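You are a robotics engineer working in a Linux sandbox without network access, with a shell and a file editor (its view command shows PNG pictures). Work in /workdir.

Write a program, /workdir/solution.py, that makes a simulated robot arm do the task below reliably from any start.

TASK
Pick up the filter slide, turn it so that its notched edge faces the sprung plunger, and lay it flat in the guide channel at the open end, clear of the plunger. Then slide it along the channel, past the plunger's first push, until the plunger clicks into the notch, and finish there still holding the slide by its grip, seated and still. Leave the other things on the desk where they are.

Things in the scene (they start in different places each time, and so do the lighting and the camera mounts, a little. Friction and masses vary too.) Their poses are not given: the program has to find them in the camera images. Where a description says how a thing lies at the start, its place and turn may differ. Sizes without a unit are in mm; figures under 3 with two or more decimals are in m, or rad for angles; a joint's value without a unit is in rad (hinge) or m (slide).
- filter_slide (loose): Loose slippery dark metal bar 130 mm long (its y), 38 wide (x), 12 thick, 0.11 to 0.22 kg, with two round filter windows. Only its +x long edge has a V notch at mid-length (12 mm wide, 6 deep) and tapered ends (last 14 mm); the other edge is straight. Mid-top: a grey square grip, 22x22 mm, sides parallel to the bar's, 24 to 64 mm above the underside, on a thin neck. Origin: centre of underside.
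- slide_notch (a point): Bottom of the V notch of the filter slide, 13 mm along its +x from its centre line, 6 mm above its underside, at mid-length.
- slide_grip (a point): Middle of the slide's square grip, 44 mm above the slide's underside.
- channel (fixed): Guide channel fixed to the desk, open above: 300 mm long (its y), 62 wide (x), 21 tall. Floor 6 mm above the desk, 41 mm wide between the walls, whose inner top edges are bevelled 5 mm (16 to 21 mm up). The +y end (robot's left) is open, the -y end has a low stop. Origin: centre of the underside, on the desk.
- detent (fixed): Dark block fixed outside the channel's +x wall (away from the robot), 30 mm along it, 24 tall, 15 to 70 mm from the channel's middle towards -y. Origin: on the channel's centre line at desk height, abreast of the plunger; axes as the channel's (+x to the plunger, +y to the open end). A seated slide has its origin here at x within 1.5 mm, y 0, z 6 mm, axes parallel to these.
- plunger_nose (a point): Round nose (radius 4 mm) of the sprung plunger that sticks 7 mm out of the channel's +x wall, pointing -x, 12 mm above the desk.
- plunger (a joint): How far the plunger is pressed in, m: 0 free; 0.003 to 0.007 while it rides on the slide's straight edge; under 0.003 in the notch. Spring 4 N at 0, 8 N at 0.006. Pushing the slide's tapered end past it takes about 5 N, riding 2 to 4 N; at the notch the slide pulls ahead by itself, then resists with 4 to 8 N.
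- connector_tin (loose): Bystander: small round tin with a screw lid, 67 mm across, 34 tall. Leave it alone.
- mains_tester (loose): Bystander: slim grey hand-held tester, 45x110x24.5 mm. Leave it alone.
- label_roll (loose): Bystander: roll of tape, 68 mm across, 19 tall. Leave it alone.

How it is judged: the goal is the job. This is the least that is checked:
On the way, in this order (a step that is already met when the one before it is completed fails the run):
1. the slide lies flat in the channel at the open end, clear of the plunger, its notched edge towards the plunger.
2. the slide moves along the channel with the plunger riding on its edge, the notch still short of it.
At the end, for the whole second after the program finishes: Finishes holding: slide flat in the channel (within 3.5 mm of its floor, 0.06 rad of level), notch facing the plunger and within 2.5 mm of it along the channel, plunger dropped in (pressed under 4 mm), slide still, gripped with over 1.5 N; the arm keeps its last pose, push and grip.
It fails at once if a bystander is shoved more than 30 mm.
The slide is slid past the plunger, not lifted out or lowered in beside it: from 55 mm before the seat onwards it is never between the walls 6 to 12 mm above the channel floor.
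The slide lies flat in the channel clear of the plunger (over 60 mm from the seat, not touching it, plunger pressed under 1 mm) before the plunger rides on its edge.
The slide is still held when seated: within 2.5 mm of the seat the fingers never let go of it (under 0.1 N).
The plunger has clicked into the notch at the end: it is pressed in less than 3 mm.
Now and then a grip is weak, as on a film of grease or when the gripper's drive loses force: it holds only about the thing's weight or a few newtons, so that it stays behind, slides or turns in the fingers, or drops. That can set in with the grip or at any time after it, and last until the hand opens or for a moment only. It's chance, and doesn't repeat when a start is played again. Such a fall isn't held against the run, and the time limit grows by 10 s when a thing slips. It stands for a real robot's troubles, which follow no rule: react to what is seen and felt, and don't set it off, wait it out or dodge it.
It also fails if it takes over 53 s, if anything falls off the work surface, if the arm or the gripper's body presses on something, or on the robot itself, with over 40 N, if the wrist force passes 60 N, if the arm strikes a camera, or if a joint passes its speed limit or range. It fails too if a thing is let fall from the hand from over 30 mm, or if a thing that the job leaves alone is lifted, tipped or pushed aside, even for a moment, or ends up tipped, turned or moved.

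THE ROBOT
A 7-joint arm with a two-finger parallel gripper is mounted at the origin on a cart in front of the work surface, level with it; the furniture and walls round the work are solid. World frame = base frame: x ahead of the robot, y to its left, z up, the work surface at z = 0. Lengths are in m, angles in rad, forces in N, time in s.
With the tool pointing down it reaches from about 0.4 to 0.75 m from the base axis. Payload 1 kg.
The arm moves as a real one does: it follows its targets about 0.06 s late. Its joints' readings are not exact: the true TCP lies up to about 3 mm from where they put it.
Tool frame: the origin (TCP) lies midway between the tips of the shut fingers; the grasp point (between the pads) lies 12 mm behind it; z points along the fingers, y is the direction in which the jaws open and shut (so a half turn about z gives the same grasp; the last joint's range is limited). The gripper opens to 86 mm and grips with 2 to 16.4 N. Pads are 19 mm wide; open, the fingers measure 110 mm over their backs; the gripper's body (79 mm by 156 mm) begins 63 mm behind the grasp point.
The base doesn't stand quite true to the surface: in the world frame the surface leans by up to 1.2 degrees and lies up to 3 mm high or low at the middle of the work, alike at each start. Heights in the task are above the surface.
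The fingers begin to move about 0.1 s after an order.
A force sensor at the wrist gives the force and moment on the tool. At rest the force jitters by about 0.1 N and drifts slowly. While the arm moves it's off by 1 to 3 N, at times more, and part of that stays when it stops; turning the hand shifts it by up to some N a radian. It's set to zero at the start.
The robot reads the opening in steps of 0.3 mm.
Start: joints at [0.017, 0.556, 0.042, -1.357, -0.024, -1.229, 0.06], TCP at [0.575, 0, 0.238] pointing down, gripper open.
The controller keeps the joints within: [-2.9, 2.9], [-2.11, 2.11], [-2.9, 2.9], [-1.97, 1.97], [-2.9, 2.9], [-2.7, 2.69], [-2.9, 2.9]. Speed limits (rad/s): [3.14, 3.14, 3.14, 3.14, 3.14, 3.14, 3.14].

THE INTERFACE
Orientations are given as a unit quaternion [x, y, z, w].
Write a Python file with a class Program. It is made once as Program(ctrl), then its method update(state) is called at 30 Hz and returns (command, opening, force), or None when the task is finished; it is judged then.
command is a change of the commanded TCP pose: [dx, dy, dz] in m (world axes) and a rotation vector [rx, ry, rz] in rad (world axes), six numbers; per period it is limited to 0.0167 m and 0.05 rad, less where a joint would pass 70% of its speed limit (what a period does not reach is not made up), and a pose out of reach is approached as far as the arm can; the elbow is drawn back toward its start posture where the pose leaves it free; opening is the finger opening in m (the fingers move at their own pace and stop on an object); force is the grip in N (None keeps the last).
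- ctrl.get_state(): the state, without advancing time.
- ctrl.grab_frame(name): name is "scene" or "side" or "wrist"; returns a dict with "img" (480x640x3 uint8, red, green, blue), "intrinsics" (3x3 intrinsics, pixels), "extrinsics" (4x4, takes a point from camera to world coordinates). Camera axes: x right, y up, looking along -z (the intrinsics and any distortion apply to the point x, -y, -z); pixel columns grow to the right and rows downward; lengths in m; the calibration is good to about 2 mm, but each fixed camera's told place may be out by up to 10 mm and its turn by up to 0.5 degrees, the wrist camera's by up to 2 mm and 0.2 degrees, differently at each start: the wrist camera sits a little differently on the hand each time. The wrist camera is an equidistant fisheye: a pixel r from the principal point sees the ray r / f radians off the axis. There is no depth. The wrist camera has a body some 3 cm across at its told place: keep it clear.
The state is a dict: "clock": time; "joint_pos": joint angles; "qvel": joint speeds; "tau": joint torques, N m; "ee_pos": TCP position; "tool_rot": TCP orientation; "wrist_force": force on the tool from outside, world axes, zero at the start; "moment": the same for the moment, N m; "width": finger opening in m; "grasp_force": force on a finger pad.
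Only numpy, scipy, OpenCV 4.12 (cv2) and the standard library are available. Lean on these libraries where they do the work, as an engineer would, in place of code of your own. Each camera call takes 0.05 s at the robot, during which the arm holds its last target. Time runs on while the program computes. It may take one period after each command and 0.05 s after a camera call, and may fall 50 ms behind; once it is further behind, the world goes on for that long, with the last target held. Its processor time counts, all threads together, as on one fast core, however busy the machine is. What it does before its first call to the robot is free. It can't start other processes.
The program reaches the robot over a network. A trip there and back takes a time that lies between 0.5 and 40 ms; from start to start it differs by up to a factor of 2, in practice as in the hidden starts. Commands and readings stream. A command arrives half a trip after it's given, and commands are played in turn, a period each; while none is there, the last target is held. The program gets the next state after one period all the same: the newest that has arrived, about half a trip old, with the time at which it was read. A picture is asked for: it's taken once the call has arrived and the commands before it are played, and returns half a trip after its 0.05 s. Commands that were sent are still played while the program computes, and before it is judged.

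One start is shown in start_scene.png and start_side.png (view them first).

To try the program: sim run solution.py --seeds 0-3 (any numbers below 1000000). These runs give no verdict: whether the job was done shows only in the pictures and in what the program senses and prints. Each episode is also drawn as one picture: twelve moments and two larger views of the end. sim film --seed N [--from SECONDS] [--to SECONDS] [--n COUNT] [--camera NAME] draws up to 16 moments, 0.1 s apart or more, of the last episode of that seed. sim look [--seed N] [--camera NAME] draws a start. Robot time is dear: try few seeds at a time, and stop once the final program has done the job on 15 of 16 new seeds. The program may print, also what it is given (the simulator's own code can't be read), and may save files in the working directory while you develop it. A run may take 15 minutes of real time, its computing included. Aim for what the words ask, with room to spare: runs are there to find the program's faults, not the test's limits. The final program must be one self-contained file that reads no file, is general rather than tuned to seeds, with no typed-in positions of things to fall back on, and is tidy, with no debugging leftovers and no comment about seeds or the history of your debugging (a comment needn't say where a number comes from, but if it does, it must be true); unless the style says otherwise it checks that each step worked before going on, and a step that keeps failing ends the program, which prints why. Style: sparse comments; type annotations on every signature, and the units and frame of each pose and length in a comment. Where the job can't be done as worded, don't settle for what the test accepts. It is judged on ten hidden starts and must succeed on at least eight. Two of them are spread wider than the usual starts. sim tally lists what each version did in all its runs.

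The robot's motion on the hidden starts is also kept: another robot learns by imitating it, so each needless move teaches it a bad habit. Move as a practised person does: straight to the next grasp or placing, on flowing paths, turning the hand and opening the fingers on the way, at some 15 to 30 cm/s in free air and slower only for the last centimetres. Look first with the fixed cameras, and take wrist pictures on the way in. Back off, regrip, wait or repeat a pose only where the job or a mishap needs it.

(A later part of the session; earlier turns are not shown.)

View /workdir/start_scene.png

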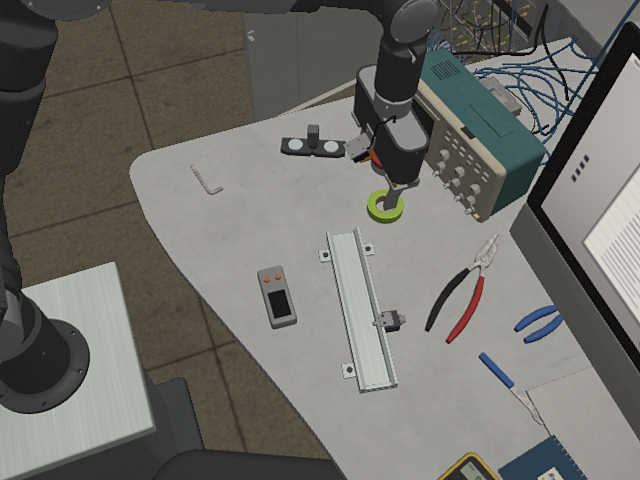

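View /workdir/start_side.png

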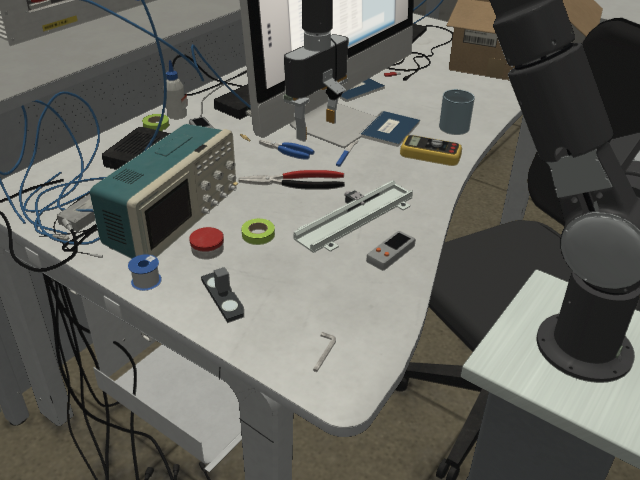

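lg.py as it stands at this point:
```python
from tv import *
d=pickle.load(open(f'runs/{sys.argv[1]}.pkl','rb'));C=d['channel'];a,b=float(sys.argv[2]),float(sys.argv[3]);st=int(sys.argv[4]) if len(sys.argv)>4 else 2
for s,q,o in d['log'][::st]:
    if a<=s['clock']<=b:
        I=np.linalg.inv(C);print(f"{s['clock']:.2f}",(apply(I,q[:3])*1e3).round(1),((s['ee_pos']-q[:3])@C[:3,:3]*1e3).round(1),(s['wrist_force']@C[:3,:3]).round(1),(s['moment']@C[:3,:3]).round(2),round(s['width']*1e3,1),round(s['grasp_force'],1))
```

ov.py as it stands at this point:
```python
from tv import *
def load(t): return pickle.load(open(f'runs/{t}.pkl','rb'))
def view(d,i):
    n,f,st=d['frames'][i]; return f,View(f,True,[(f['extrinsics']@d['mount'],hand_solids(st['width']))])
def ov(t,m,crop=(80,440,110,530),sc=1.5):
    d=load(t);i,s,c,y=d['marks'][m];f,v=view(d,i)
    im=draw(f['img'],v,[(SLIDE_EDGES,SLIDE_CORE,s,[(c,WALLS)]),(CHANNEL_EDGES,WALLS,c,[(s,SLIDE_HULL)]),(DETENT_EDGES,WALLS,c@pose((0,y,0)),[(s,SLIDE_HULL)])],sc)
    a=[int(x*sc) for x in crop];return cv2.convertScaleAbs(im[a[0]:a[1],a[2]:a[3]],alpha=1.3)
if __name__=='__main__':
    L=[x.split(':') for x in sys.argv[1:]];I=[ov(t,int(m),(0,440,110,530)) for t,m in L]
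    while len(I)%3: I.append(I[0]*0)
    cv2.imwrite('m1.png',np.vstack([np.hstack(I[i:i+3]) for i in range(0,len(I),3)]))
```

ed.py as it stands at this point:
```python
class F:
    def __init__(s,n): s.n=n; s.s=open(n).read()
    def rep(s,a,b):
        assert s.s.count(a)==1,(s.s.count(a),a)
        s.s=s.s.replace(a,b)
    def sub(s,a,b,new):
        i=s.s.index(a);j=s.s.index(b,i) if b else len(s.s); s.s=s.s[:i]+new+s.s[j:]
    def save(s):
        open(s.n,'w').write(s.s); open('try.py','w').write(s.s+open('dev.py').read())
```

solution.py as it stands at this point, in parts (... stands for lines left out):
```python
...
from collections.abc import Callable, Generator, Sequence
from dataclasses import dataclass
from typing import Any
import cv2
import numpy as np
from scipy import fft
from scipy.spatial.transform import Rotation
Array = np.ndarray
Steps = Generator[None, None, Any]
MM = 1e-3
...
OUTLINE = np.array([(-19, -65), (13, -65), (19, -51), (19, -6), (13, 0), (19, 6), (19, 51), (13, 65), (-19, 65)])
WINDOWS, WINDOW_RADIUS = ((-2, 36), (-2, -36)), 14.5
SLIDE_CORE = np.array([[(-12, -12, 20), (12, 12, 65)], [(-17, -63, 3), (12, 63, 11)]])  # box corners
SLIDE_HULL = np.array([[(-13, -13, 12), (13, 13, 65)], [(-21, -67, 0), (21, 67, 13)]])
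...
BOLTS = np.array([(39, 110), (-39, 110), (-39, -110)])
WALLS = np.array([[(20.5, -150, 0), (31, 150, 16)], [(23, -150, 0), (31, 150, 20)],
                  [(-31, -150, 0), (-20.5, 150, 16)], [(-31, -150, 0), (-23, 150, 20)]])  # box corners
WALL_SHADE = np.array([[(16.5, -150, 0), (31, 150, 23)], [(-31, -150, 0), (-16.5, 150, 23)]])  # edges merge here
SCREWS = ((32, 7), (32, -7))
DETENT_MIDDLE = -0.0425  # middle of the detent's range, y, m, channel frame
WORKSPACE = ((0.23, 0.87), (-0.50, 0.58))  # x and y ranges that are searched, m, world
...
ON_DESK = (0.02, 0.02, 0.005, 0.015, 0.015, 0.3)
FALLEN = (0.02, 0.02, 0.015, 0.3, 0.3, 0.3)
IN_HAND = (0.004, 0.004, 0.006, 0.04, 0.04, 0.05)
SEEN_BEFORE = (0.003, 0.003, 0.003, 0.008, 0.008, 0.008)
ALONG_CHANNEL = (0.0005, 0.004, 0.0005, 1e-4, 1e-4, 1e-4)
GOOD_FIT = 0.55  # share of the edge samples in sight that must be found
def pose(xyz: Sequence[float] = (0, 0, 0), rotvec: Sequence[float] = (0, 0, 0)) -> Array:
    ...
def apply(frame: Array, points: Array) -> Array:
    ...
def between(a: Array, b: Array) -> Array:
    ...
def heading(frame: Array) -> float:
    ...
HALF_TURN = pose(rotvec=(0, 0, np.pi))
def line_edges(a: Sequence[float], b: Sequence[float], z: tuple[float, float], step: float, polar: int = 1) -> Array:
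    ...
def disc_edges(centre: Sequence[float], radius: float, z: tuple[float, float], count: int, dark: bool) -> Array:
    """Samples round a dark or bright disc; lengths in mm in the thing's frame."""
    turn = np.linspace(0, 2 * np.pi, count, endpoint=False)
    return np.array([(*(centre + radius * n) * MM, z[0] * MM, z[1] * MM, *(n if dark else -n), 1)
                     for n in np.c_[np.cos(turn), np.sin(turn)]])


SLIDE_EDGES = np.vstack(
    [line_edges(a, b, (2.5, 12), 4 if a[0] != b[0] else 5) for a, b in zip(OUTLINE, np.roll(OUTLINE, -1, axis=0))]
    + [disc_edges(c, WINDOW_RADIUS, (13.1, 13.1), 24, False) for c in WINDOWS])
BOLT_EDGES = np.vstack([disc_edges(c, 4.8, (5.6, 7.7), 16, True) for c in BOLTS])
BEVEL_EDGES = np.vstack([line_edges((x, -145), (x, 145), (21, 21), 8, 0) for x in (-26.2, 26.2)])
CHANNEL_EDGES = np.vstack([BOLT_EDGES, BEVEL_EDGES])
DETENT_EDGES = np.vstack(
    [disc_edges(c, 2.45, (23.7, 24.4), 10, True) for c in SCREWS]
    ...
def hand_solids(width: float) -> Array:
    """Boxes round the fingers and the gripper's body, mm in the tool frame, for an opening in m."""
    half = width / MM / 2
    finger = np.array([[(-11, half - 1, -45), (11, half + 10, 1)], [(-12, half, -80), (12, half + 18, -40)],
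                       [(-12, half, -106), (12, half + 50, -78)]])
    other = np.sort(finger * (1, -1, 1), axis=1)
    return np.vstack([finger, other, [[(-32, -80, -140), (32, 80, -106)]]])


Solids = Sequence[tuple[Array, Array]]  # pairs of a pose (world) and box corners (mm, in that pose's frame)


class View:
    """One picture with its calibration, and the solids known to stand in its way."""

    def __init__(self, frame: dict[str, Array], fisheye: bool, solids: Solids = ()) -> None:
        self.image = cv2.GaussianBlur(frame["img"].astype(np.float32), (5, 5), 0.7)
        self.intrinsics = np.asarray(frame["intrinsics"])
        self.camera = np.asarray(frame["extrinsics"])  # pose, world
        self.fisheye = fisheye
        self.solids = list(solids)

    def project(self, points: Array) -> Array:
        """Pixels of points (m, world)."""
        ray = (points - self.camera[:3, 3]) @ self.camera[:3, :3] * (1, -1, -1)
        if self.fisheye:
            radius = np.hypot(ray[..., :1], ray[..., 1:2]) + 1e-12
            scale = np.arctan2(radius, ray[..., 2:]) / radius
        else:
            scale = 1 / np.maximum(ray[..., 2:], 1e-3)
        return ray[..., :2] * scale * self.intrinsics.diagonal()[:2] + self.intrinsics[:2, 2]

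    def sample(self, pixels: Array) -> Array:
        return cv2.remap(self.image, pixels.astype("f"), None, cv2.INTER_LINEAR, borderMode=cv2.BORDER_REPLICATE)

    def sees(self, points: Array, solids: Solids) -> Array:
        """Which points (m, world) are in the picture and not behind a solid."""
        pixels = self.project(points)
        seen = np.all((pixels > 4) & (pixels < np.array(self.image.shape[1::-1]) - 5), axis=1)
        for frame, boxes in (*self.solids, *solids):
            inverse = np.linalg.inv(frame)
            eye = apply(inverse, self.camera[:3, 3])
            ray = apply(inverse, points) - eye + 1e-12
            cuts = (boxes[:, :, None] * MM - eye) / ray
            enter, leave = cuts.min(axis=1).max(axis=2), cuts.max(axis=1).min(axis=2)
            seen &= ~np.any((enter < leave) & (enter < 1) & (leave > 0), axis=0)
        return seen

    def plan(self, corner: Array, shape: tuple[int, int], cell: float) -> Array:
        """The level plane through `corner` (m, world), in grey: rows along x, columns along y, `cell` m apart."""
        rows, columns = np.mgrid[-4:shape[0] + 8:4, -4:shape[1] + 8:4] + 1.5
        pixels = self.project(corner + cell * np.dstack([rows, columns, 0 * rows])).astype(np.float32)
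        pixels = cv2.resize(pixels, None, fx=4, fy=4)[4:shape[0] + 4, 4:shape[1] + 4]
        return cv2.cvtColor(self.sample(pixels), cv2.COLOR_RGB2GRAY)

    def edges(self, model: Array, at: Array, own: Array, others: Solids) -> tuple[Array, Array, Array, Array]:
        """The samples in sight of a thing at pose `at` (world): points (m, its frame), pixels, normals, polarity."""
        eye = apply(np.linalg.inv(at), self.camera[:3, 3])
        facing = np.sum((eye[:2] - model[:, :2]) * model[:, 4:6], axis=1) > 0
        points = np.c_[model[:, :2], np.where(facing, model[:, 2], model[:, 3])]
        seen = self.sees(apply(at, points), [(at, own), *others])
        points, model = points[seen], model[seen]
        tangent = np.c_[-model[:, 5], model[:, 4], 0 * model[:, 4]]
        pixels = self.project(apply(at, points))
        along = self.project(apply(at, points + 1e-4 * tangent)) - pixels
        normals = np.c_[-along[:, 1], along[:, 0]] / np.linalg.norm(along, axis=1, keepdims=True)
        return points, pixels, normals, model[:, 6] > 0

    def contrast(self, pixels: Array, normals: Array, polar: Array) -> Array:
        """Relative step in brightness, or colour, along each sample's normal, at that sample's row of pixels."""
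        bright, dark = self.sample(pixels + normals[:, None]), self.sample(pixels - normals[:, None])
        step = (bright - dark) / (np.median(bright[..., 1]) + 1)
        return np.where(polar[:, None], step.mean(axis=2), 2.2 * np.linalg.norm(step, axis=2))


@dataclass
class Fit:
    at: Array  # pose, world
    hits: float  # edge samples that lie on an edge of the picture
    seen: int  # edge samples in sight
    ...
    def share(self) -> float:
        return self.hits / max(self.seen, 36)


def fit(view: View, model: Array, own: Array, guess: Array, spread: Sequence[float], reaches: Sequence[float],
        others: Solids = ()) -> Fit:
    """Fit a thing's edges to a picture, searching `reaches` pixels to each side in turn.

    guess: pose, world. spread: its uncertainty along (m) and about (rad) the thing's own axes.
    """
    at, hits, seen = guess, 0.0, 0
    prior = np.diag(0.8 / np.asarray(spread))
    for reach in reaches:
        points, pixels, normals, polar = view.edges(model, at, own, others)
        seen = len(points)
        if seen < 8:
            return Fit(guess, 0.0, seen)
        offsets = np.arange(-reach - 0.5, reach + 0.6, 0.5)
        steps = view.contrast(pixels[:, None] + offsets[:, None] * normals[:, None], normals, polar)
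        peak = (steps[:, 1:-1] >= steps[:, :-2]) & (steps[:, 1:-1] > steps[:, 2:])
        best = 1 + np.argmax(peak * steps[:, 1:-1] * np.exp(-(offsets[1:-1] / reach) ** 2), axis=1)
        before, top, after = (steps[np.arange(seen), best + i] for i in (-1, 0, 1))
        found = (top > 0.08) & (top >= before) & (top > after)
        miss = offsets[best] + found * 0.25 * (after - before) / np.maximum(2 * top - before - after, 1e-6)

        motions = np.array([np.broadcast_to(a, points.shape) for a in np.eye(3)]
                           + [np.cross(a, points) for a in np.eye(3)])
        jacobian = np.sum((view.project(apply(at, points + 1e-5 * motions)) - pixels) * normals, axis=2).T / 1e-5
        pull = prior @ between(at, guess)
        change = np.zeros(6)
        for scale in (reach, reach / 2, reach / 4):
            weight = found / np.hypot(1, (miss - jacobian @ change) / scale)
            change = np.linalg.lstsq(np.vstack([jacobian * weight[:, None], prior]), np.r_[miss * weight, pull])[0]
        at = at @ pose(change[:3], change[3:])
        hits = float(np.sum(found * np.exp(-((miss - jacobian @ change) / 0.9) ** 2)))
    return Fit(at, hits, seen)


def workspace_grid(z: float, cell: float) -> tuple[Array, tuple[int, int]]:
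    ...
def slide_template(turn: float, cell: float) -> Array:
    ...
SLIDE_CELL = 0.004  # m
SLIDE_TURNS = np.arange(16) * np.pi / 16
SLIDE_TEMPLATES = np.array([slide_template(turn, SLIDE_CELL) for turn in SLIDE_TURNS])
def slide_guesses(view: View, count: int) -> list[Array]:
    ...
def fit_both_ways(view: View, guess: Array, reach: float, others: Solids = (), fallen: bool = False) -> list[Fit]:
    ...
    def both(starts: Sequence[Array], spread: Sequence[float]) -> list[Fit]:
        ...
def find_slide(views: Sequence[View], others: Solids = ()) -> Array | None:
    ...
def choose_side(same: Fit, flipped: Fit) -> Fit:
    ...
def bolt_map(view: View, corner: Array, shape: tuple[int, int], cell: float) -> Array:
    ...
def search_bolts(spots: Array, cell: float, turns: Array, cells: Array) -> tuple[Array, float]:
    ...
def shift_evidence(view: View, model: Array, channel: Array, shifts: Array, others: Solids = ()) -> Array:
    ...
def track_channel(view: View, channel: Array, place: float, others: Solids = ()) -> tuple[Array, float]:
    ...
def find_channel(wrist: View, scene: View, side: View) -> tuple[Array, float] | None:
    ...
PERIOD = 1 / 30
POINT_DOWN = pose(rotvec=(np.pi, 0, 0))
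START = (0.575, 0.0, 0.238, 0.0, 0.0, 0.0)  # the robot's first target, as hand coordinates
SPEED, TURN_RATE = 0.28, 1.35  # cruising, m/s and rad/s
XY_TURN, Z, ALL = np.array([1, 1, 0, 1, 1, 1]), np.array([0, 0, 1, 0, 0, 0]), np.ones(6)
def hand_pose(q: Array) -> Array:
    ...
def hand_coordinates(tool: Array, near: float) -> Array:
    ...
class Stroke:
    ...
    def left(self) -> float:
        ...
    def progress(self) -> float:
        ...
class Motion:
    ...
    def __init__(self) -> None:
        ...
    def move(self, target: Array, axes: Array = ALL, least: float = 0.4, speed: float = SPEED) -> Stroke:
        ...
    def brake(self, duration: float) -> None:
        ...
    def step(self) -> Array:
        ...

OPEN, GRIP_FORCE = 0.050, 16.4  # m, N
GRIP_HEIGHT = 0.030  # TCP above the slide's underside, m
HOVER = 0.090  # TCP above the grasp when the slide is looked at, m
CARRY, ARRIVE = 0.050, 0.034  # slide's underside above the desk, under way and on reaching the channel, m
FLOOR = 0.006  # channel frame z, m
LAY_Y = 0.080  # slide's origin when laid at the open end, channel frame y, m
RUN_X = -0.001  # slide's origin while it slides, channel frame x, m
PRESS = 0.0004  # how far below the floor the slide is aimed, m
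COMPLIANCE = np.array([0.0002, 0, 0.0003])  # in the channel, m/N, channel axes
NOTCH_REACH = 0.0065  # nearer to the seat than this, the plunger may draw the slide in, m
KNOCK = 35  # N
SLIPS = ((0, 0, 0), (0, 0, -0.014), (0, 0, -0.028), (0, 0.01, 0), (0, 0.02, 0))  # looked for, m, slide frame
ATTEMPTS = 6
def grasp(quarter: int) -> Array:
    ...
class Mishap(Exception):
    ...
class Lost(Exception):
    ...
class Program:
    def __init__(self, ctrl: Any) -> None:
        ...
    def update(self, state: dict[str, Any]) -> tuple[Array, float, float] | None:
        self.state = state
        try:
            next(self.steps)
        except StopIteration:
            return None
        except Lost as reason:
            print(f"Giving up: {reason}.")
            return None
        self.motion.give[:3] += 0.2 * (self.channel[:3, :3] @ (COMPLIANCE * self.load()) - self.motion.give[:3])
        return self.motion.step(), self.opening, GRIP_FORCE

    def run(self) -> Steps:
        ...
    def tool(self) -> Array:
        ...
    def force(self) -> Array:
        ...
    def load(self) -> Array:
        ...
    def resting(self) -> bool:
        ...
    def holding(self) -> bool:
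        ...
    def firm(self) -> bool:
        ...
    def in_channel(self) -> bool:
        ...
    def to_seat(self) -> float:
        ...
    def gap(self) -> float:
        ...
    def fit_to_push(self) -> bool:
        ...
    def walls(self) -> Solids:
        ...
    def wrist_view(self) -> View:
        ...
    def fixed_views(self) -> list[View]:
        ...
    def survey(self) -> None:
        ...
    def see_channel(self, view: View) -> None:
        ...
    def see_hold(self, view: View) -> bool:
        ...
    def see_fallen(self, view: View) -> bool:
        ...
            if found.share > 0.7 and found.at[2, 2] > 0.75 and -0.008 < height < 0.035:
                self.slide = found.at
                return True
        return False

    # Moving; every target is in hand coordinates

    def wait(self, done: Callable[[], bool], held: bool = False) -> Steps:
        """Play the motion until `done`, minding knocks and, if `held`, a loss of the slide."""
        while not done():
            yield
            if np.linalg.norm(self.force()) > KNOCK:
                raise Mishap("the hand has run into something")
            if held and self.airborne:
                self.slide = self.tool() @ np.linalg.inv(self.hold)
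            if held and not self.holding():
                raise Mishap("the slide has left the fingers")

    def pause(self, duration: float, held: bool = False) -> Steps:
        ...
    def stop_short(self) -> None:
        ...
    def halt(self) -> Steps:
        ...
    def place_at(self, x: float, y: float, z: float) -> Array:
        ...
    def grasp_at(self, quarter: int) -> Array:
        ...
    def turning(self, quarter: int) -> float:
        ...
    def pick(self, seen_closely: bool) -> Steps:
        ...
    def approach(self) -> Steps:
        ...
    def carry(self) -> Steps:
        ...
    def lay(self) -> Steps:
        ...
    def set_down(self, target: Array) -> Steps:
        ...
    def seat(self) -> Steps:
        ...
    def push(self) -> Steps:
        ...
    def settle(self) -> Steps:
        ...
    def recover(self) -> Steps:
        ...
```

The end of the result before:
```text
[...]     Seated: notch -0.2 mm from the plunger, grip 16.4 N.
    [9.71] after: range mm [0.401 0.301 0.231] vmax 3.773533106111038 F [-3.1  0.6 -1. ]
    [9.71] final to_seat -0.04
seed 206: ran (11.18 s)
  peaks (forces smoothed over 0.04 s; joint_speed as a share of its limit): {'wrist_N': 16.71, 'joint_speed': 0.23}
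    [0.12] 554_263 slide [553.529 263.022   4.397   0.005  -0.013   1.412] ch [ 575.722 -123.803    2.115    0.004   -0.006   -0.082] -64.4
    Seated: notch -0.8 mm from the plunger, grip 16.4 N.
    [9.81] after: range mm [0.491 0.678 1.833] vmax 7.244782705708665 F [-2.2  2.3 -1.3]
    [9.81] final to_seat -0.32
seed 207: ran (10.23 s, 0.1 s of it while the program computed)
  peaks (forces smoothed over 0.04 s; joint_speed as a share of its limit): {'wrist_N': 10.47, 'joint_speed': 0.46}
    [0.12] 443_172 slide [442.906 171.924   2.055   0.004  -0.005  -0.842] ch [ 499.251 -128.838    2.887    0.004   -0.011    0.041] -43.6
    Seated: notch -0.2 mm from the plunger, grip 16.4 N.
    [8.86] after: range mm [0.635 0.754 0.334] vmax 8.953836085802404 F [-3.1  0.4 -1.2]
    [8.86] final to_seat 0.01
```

```bash
cd /workdir; python3 lg.py 554_263 7.6 9.9 2 | cut -c1-62; python3 - <<'E'
from ov import *
import os
for t in '508_302 542_159 577_193 570_238 535_310 539_267 554_263 443_172'.split():
    d=load(t);print(t,[six(np.linalg.inv(c)@s).round(3)[[0,2,3,4]] for i,s,c,y in d['marks'][2:]])
E
```

```text
7.60 [ -1.2 -59.5  36.1] [-1.5  9.  -0.6] [0.6 5.  0.1] [ 1.03
7.67 [ -1.2 -61.5  35.9] [-1.4  6.4 -0.3] [ 0.8  4.9 -1. ] [ 1
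7.73 [ -1.3 -63.1  35.7] [-1.5  4.1 -0. ] [ 0.5  5.1 -1.2] [0.
7.80 [ -1.3 -64.3  35.8] [-1.5 -1.2  1. ] [ 1.6 -0.8  0.1] [0.
7.87 [ -1.3 -65.1  35.8] [-1.5 -0.8  0.4] [-0.   2.5  0.2] [0.
7.93 [ -1.4 -65.4  35.8] [-1.2  0.1  0.4] [-0.   2.8 -0.6] [0.
8.00 [ -1.4 -65.5  35.8] [-1.3 -0.4 -0. ] [-0.5  2.6  1. ] [0.
8.07 [ -1.5 -65.5  35.9] [-1.3 -0.3 -0. ] [-0.8  2.4  1.6] [0.
8.13 [ -1.5 -65.5  36. ] [-1.2 -0.3 -0.2] [-1.   2.   2.1] [0.
8.20 [ -1.6 -65.5  36.1] [-1.1 -0.4 -0.4] [-1.2  2.   2.1] [0.
8.27 [ -1.7 -65.5  36.2] [-1.  -0.4 -0.6] [-1.6  2.   2. ] [0.
8.33 [ -1.7 -65.5  36.3] [-0.9 -0.5 -0.7] [-2.1  2.   2.6] [0.
8.40 [ -1.8 -65.5  36.4] [-0.9 -0.6 -1. ] [-2.5  1.8  3.1] [0.
8.47 [ -1.9 -65.5  36.5] [-0.7 -0.6 -1.1] [-3.1  1.8  4.1] [0.
8.53 [ -2.  -65.5  36.7] [-0.6 -0.6 -1.2] [-3.6  2.1  4.1] [0.
8.60 [ -2.  -65.5  36.7] [-0.5 -0.4 -1.2] [-3.   1.8  2.2] [0.
8.74 [ -2.  -65.5  36.7] [-0.4 -0.2 -1. ] [-2.2  1.9 -0.1] [0.
8.81 [ -2.  -65.5  36.7] [-0.2  0.1 -0.9] [-2.1  2.  -0.9] [0.
8.88 [ -2.  -65.5  36.7] [-0.   0.3 -0.7] [-2.   1.8 -1.1] [0.
8.94 [ -2.  -65.5  36.7] [-0.1  0.2 -0.4] [-2.1  1.9 -1.3] [0.
9.01 [ -2.  -65.5  36.7] [-0.1  0.2 -0.1] [-2.3  1.9 -0.9] [0.
9.07 [ -2.  -65.5  36.7] [-0.1  0.2  0.1] [-2.3  2.  -1. ] [0.
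9.14 [ -2.  -65.5  36.7] [-0.1  0.2  0.3] [-2.1  2.  -0.9] [0.
9.21 [ -2.  -65.5  36.7] [-0.1  0.2  0.5] [-2.2  2.3 -0.6] [0.
9.28 [ -2.  -65.5  36.7] [-0.1  0.2  0.5] [-2.3  2.3 -0.5] [0.
9.34 [ -2.  -65.5  36.7] [-0.   0.2  0.6] [-2.2  2.2 -0.6] [0.
9.41 [ -2.  -65.5  36.7] [-0.   0.2  0.6] [-2.2  2.2 -0.7] [0.
9.47 [ -2.  -65.5  36.7] [-0.1  0.2  0.5] [-2.3  2.3 -0.7] [0.
9.54 [ -2.  -65.5  36.7] [-0.1  0.2  0.4] [-2.4  2.4 -0.8] [0.
9.61 [ -2.  -65.5  36.7] [-0.   0.2  0.4] [-2.2  2.4 -0.9] [0.
9.68 [ -2.  -65.5  36.7] [-0.1  0.2  0.3] [-2.3  2.3 -1.1] [0.
9.74 [ -2.  -65.5  36.7] [-0.1  0.2  0.3] [-2.2  2.2 -1.2] [0.
9.81 [ -2.  -65.5  36.7] [-0.1  0.1  0.3] [-2.2  2.3 -1.3] [0.
508_302 [array([ 0.184,  5.946,  0.001, -0.001]), array([-0.894,  5.835,  0.   , -0.002]), array([-0.488,  6.102, -0.   , -0.009])]
542_159 [array([ 1.351,  5.722,  0.002, -0.006]), array([-1.265,  6.726,  0.004, -0.003]), array([-0.648,  6.472,  0.003, -0.008])]
577_193 [array([-1.25 ,  6.234,  0.003, -0.009]), array([-0.748,  6.639, -0.001, -0.02 ]), array([-0.028,  7.149, -0.002, -0.031])]
570_238 [array([0.22 , 5.935, 0.005, 0.006]), array([-1.46 ,  5.491,  0.007,  0.01 ]), array([-0.795,  5.329,  0.005,  0.007])]
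535_310 [array([ 0.073,  5.737,  0.   , -0.002]), array([-0.857,  5.74 ,  0.002,  0.002]), array([-0.374,  5.873, -0.002, -0.   ])]
539_267 [array([-0.434,  5.636,  0.001,  0.006]), array([-1.1  ,  5.876,  0.004,  0.01 ]), array([-1.031,  5.974,  0.003,  0.012])]
554_263 [array([0.169, 6.139, 0.006, 0.004]), array([-1.292,  5.724, -0.   ,  0.008]), array([-0.64 ,  7.022, -0.006, -0.008])]
443_172 [array([0.627, 6.281, 0.003, 0.004]), array([-1.25 ,  5.442,  0.006,  0.006]), array([-0.864,  5.893,  0.002,  0.004])]
```

```bash
cd /workdir; python3 - <<'E'
from ed import F
f=F('solution.py')
f.rep("""        self.motion.give[:3] += 0.2 * (self.channel[:3, :3] @ (COMPLIANCE * self.load()) - self.motion.give[:3])
        return""","""        self.comply()
        return""")
f.rep("""    def wait(self""",'''    def comply(self) -> None:
        """Yield to contact like a soft spring, but at rest not so far up that the slide would leave the floor."""
        give = self.channel[:3, :3] @ (COMPLIANCE * self.load())  # m, world
        if self.unloaded is not None and self.resting():
            give[2] = min(give[2], self.state["ee_pos"][2] - self.motion.goal[2] + 0.0005)
        self.motion.give[:3] += 0.2 * (give - self.motion.give[:3])

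    def wait(self''')
f.rep("RUN_X = -0.001 ","RUN_X = -0.0013 ")
f.rep('''    hits: float  # edge samples that lie on an edge of the picture
''','''    hits: float  # edge samples that lie on an edge of the picture
''')
f.rep("""    at, hits, seen = guess, 0.0, 0
""","""    at, hits, seen = guess, 0.0, 0
""")
f.rep("guess: pose, world. spread: its uncertainty along (m) and about (rad) the thing's own axes.","own: the thing's solid boxes (mm, its frame). guess: its pose (world).\n    spread: the guess's uncertainty along (m) and about (rad) the thing's own axes.")
f.rep("SLIDE_EDGES = np.vstack(","# Sizes in mm, in the frame of the slide, the channel or the detent.\nSLIDE_EDGES = np.vstack(")
f.save()
E
awk 'length>120' solution.py; sim run try.py --seeds 204-206 | grep -E "^seed.*(ran|stopped)|peaks|Seat|s: |Giving|after|final|False"
```

```text
seed 204: ran (10.99 s)
  peaks (forces smoothed over 0.04 s; joint_speed as a share of its limit): {'wrist_N': 13.69, 'joint_speed': 0.27}
    Seated: notch -0.5 mm from the plunger, grip 16.4 N.
    [9.62] after: range mm [0.309 0.182 0.199] vmax 3.0862013920951346 F [-5.2  2.2 11.2]
    [9.62] final to_seat -0.39
seed 205: ran (13.87 s)
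  peaks (forces smoothed over 0.04 s; joint_speed as a share of its limit): {'wrist_N': 12.86, 'joint_speed': 0.28}
    [3.18] k 0 hold False [ -0.5   2.6 -35.7] [-0.005 -0.    -0.   ] 102 104
    3.3 s: the slide slipped as it was lifted.
    Seated: notch -0.4 mm from the plunger, grip 16.4 N.
    [12.48] after: range mm [0.689 0.564 0.23 ] vmax 5.603826937122426 F [-2.6  0.6 -0.8]
    [12.48] final to_seat 0.01
seed 206: ran (11.03 s, 0.05 s of it while the program computed)
  peaks (forces smoothed over 0.04 s; joint_speed as a share of its limit): {'wrist_N': 16.71, 'joint_speed': 0.23}
    Seated: notch -0.9 mm from the plunger, grip 16.4 N.
    [9.66] after: range mm [0.671 0.837 1.056] vmax 4.500699098113207 F [-1.9  1.9 -1.1]
    [9.66] final to_seat -0.28
```

```bash
cd /workdir; sim run solution.py --seeds 300-307; sim run solution.py --seeds 308-315
```

```text
seed 300: ran (10.03 s, 0.13 s of it while the program computed)
  peaks (forces smoothed over 0.04 s; joint_speed as a share of its limit): {'wrist_N': 12.91, 'joint_speed': 0.27}
  printed:
    Seated: notch -0.1 mm from the plunger, grip 16.3 N.
seed 301: ran (9.96 s)
  peaks (forces smoothed over 0.04 s; joint_speed as a share of its limit): {'wrist_N': 9.74, 'joint_speed': 0.53}
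  printed:
    Seated: notch +0.1 mm from the plunger, grip 16.4 N.
seed 302: ran (13.28 s, 0.1 s of it while the program computed)
  peaks (forces smoothed over 0.04 s; joint_speed as a share of its limit): {'wrist_N': 9.81, 'joint_speed': 0.25}
  printed:
    3.6 s: the slide slipped as it was lifted.
    Seated: notch -0.4 mm from the plunger, grip 16.4 N.
seed 303: ran (11.22 s, 0.11 s of it while the program computed)
  peaks (forces smoothed over 0.04 s; joint_speed as a share of its limit): {'wrist_N': 12.6, 'joint_speed': 0.33}
  printed:
    Seated: notch -0.6 mm from the plunger, grip 16.4 N.
seed 304: ran (9.82 s)
  peaks (forces smoothed over 0.04 s; joint_speed as a share of its limit): {'wrist_N': 17.84, 'joint_speed': 0.47}
  printed:
    Seated: notch +1.1 mm from the plunger, grip 16.4 N.
seed 305: ran (9.12 s, 0.08 s of it while the program computed)
  peaks (forces smoothed over 0.04 s; joint_speed as a share of its limit): {'wrist_N': 11.65, 'joint_speed': 0.23}
  printed:
    Seated: notch -0.4 mm from the plunger, grip 16.4 N.
seed 306: ran (9.12 s, 0.07 s of it while the program computed)
  peaks (forces smoothed over 0.04 s; joint_speed as a share of its limit): {'wrist_N': 10.87, 'joint_speed': 0.18}
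  printed:
    Seated: notch -0.3 mm from the plunger, grip 16.4 N.
seed 307: ran (9.36 s, 0.06 s of it while the program computed)
  peaks (forces smoothed over 0.04 s; joint_speed as a share of its limit): {'wrist_N': 10.37, 'joint_speed': 0.3}
  printed:
    Seated: notch +0.0 mm from the plunger, grip 16.4 N.
seed 300 drawn, picture: /workdir/pics/film_52_300.png
seed 301 drawn, picture: /workdir/pics/film_52_301.png
seed 302 drawn, picture: /workdir/pics/film_52_302.png
seed 303 drawn, picture: /workdir/pics/film_52_303.png
seed 304 drawn, picture: /workdir/pics/film_52_304.png
seed 305 drawn, picture: /workdir/pics/film_52_305.png
seed 306 drawn, picture: /workdir/pics/film_52_306.png
seed 307 drawn, picture: /workdir/pics/film_52_307.png
8 run
seed 308: ran (10.5 s)
  peaks (forces smoothed over 0.04 s; joint_speed as a share of its limit): {'wrist_N': 9.4, 'joint_speed': 0.29}
  printed:
    Seated: notch -0.5 mm from the plunger, grip 16.4 N.
seed 309: ran (10.95 s, 0.08 s of it while the program computed)
  peaks (forces smoothed over 0.04 s; joint_speed as a share of its limit): {'wrist_N': 12.03, 'joint_speed': 0.36}
  printed:
    Seated: notch +0.7 mm from the plunger, grip 16.4 N.
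seed 310: ran (11.02 s, 0.06 s of it while the program computed)
  peaks (forces smoothed over 0.04 s; joint_speed as a share of its limit): {'wrist_N': 14.71, 'joint_speed': 0.28}
  printed:
    Seated: notch -0.2 mm from the plunger, grip 16.4 N.
seed 311: ran (9.5 s, 0.06 s of it while the program computed)
  peaks (forces smoothed over 0.04 s; joint_speed as a share of its limit): {'wrist_N': 12.06, 'joint_speed': 0.15}
  printed:
    Seated: notch -0.2 mm from the plunger, grip 16.4 N.
seed 312: ran (9.63 s, 0.05 s of it while the program computed)
  peaks (forces smoothed over 0.04 s; joint_speed as a share of its limit): {'wrist_N': 11.04, 'joint_speed': 0.5}
  printed:
    Seated: notch +0.2 mm from the plunger, grip 16.4 N.
seed 313: ran (10.98 s)
  peaks (forces smoothed over 0.04 s; joint_speed as a share of its limit): {'wrist_N': 10.41, 'joint_speed': 0.5}
  printed:
    Seated: notch +0.1 mm from the plunger, grip 16.4 N.
seed 314: ran (9.53 s, 0.05 s of it while the program computed)
  peaks (forces smoothed over 0.04 s; joint_speed as a share of its limit): {'wrist_N': 10.97, 'joint_speed': 0.48}
  printed:
    Seated: notch -0.1 mm from the plunger, grip 16.4 N.
seed 315: ran (9.92 s, 0.05 s of it while the program computed)
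  peaks (forces smoothed over 0.04 s; joint_speed as a share of its limit): {'wrist_N': 10.23, 'joint_speed': 0.45}
  printed:
    Seated: notch -0.1 mm from the plunger, grip 16.4 N.
seed 308 drawn, picture: /workdir/pics/film_60_308.png
seed 309 drawn, picture: /workdir/pics/film_60_309.png
seed 310 drawn, picture: /workdir/pics/film_60_310.png
seed 311 drawn, picture: /workdir/pics/film_60_311.png
seed 312 drawn, picture: /workdir/pics/film_60_312.png
seed 313 drawn, picture: /workdir/pics/film_60_313.png
seed 314 drawn, picture: /workdir/pics/film_60_314.png
seed 315 drawn, picture: /workdir/pics/film_60_315.png
8 run
```

```bash
cd /workdir; sim tally; python3 -c "
import cv2,glob,numpy as np
I=[]
for s in range(300,316):
    im=cv2.imread(glob.glob(f'pics/film_*_{s}.png')[0])[795:1035,150:450];im=cv2.resize(cv2.convertScaleAbs(im,alpha=1.15),None,fx=1.6,fy=1.6,interpolation=cv2.INTER_CUBIC);cv2.putText(im,str(s),(5,25),0,.8,(0,0,255),2);I.append(im)
cv2.imwrite('m1.png',np.vstack([np.hstack(I[i:i+4]) for i in range(0,16,4)]))"; grep -n "seed\|debug\|open(" solution.py; wc -l solution.py
```

View /workdir/m1.png

View /workdir/pics/film_52_302.png

```text
version 1, grab.py: 8 runs, on seeds 0-7; peak wrist force 1 N, highest fall 0 mm, largest shift of a thing to be left alone 0 mm
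version 2, explore.py: 1 runs, on seeds 0; peak wrist force 4 N, highest fall 0 mm, largest shift of a thing to be left alone 0 mm
version 3, try.py: 3 runs, on seeds 0-2; peak wrist force 39 N, highest fall 0 mm, largest shift of a thing to be left alone 0 mm
version 4, try.py: 2 runs, on seeds 1-2; peak wrist force 15 N, highest fall 0 mm, largest shift of a thing to be left alone 0 mm
version 5, try.py: 8 runs, on seeds 3-10; peak wrist force 20 N, highest fall 0 mm, largest shift of a thing to be left alone 0 mm
version 6, tryi.py: 6 runs, on seeds 0-3,5-6; peak wrist force 60 N, highest fall 22 mm, largest shift of a thing to be left alone 0 mm
version 7, tryi.py: 4 runs, on seeds 1-2,4-5; peak wrist force 18 N, highest fall 11 mm, largest shift of a thing to be left alone 0 mm
version 8, try.py: 1 runs, on seeds 101; peak wrist force 11 N, highest fall 0 mm, largest shift of a thing to be left alone 0 mm
version 9, try.py: 8 runs, on seeds 200-207; peak wrist force 17 N, highest fall 0 mm, largest shift of a thing to be left alone 0 mm
version 10, try.py: 3 runs, on seeds 204-206; peak wrist force 17 N, highest fall 0 mm, largest shift of a thing to be left alone 0 mm
version 11, solution.py as it stands: 16 runs, on seeds 300-315; peak wrist force 18 N, highest fall 0 mm, largest shift of a thing to be left alone 0 mm
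834 solution.py
```

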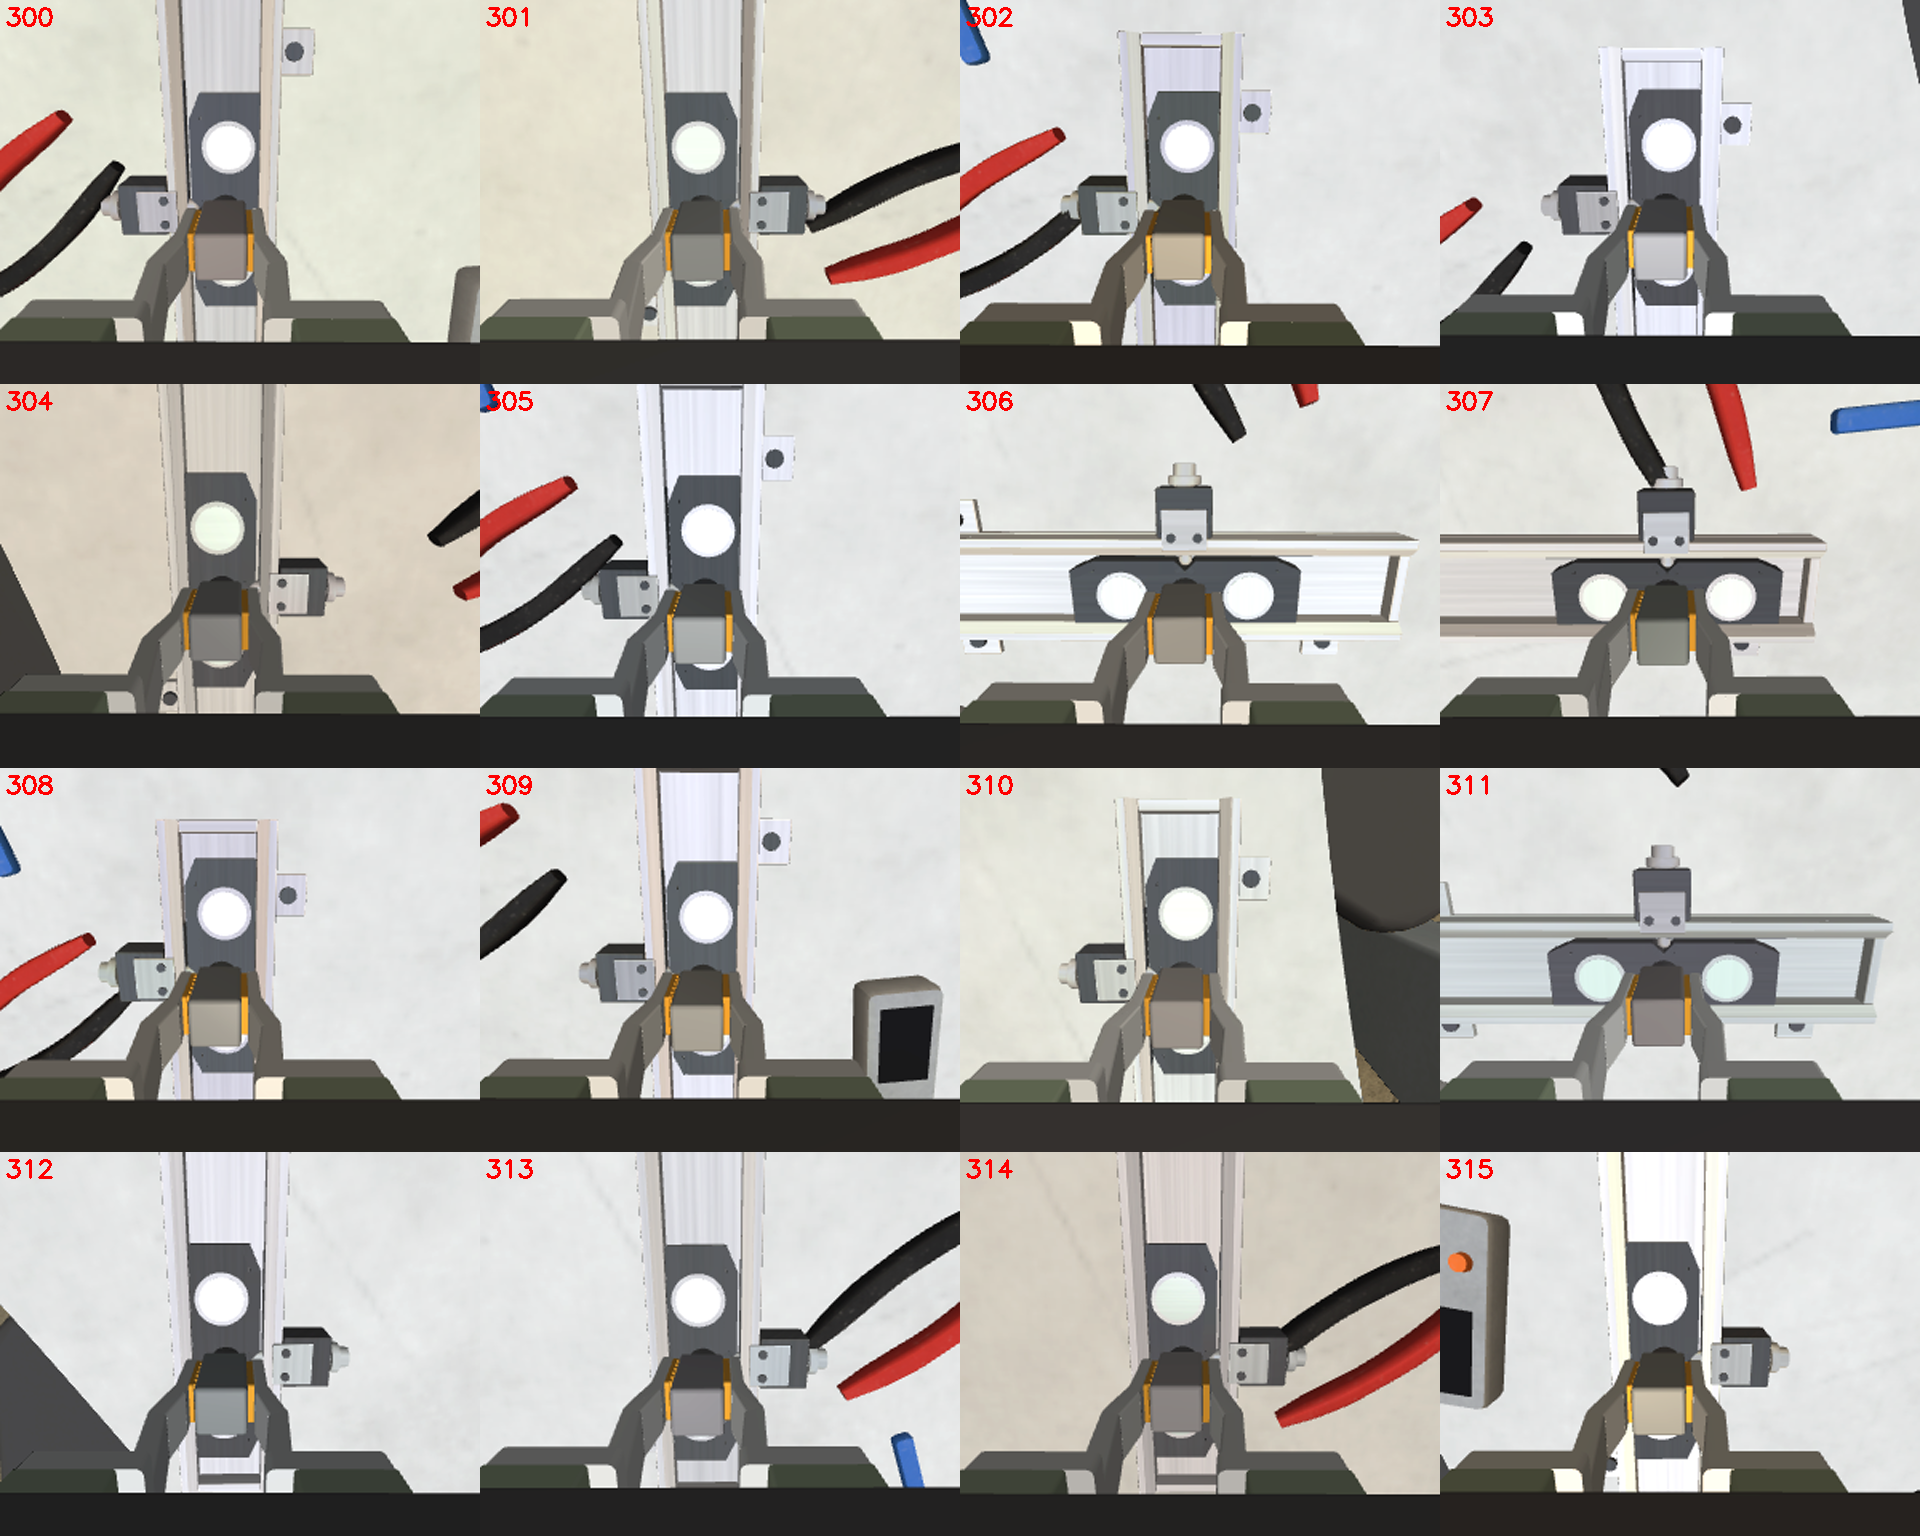

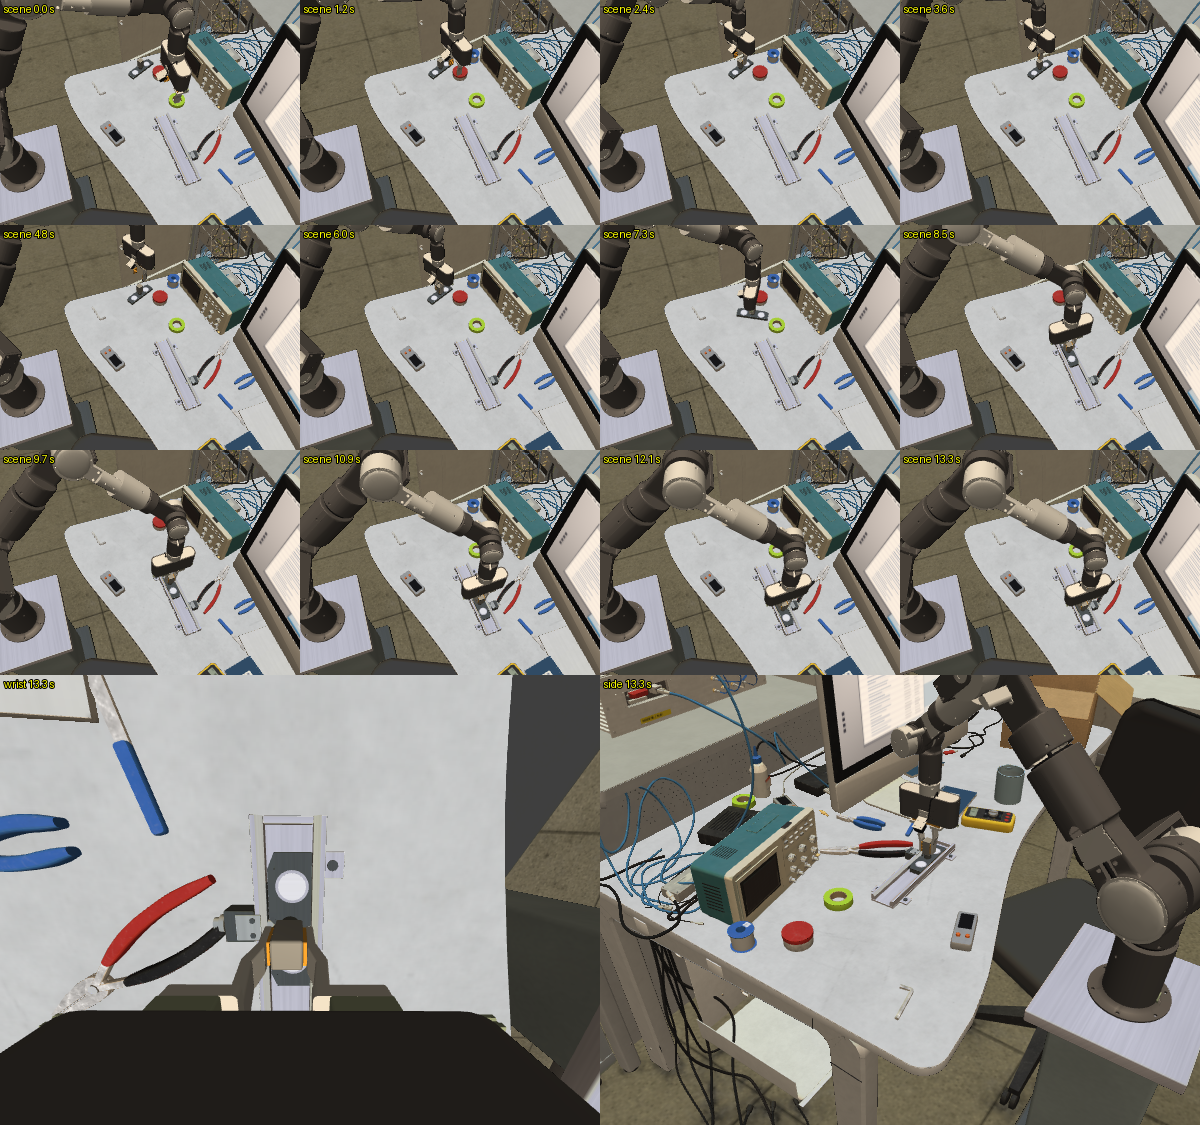

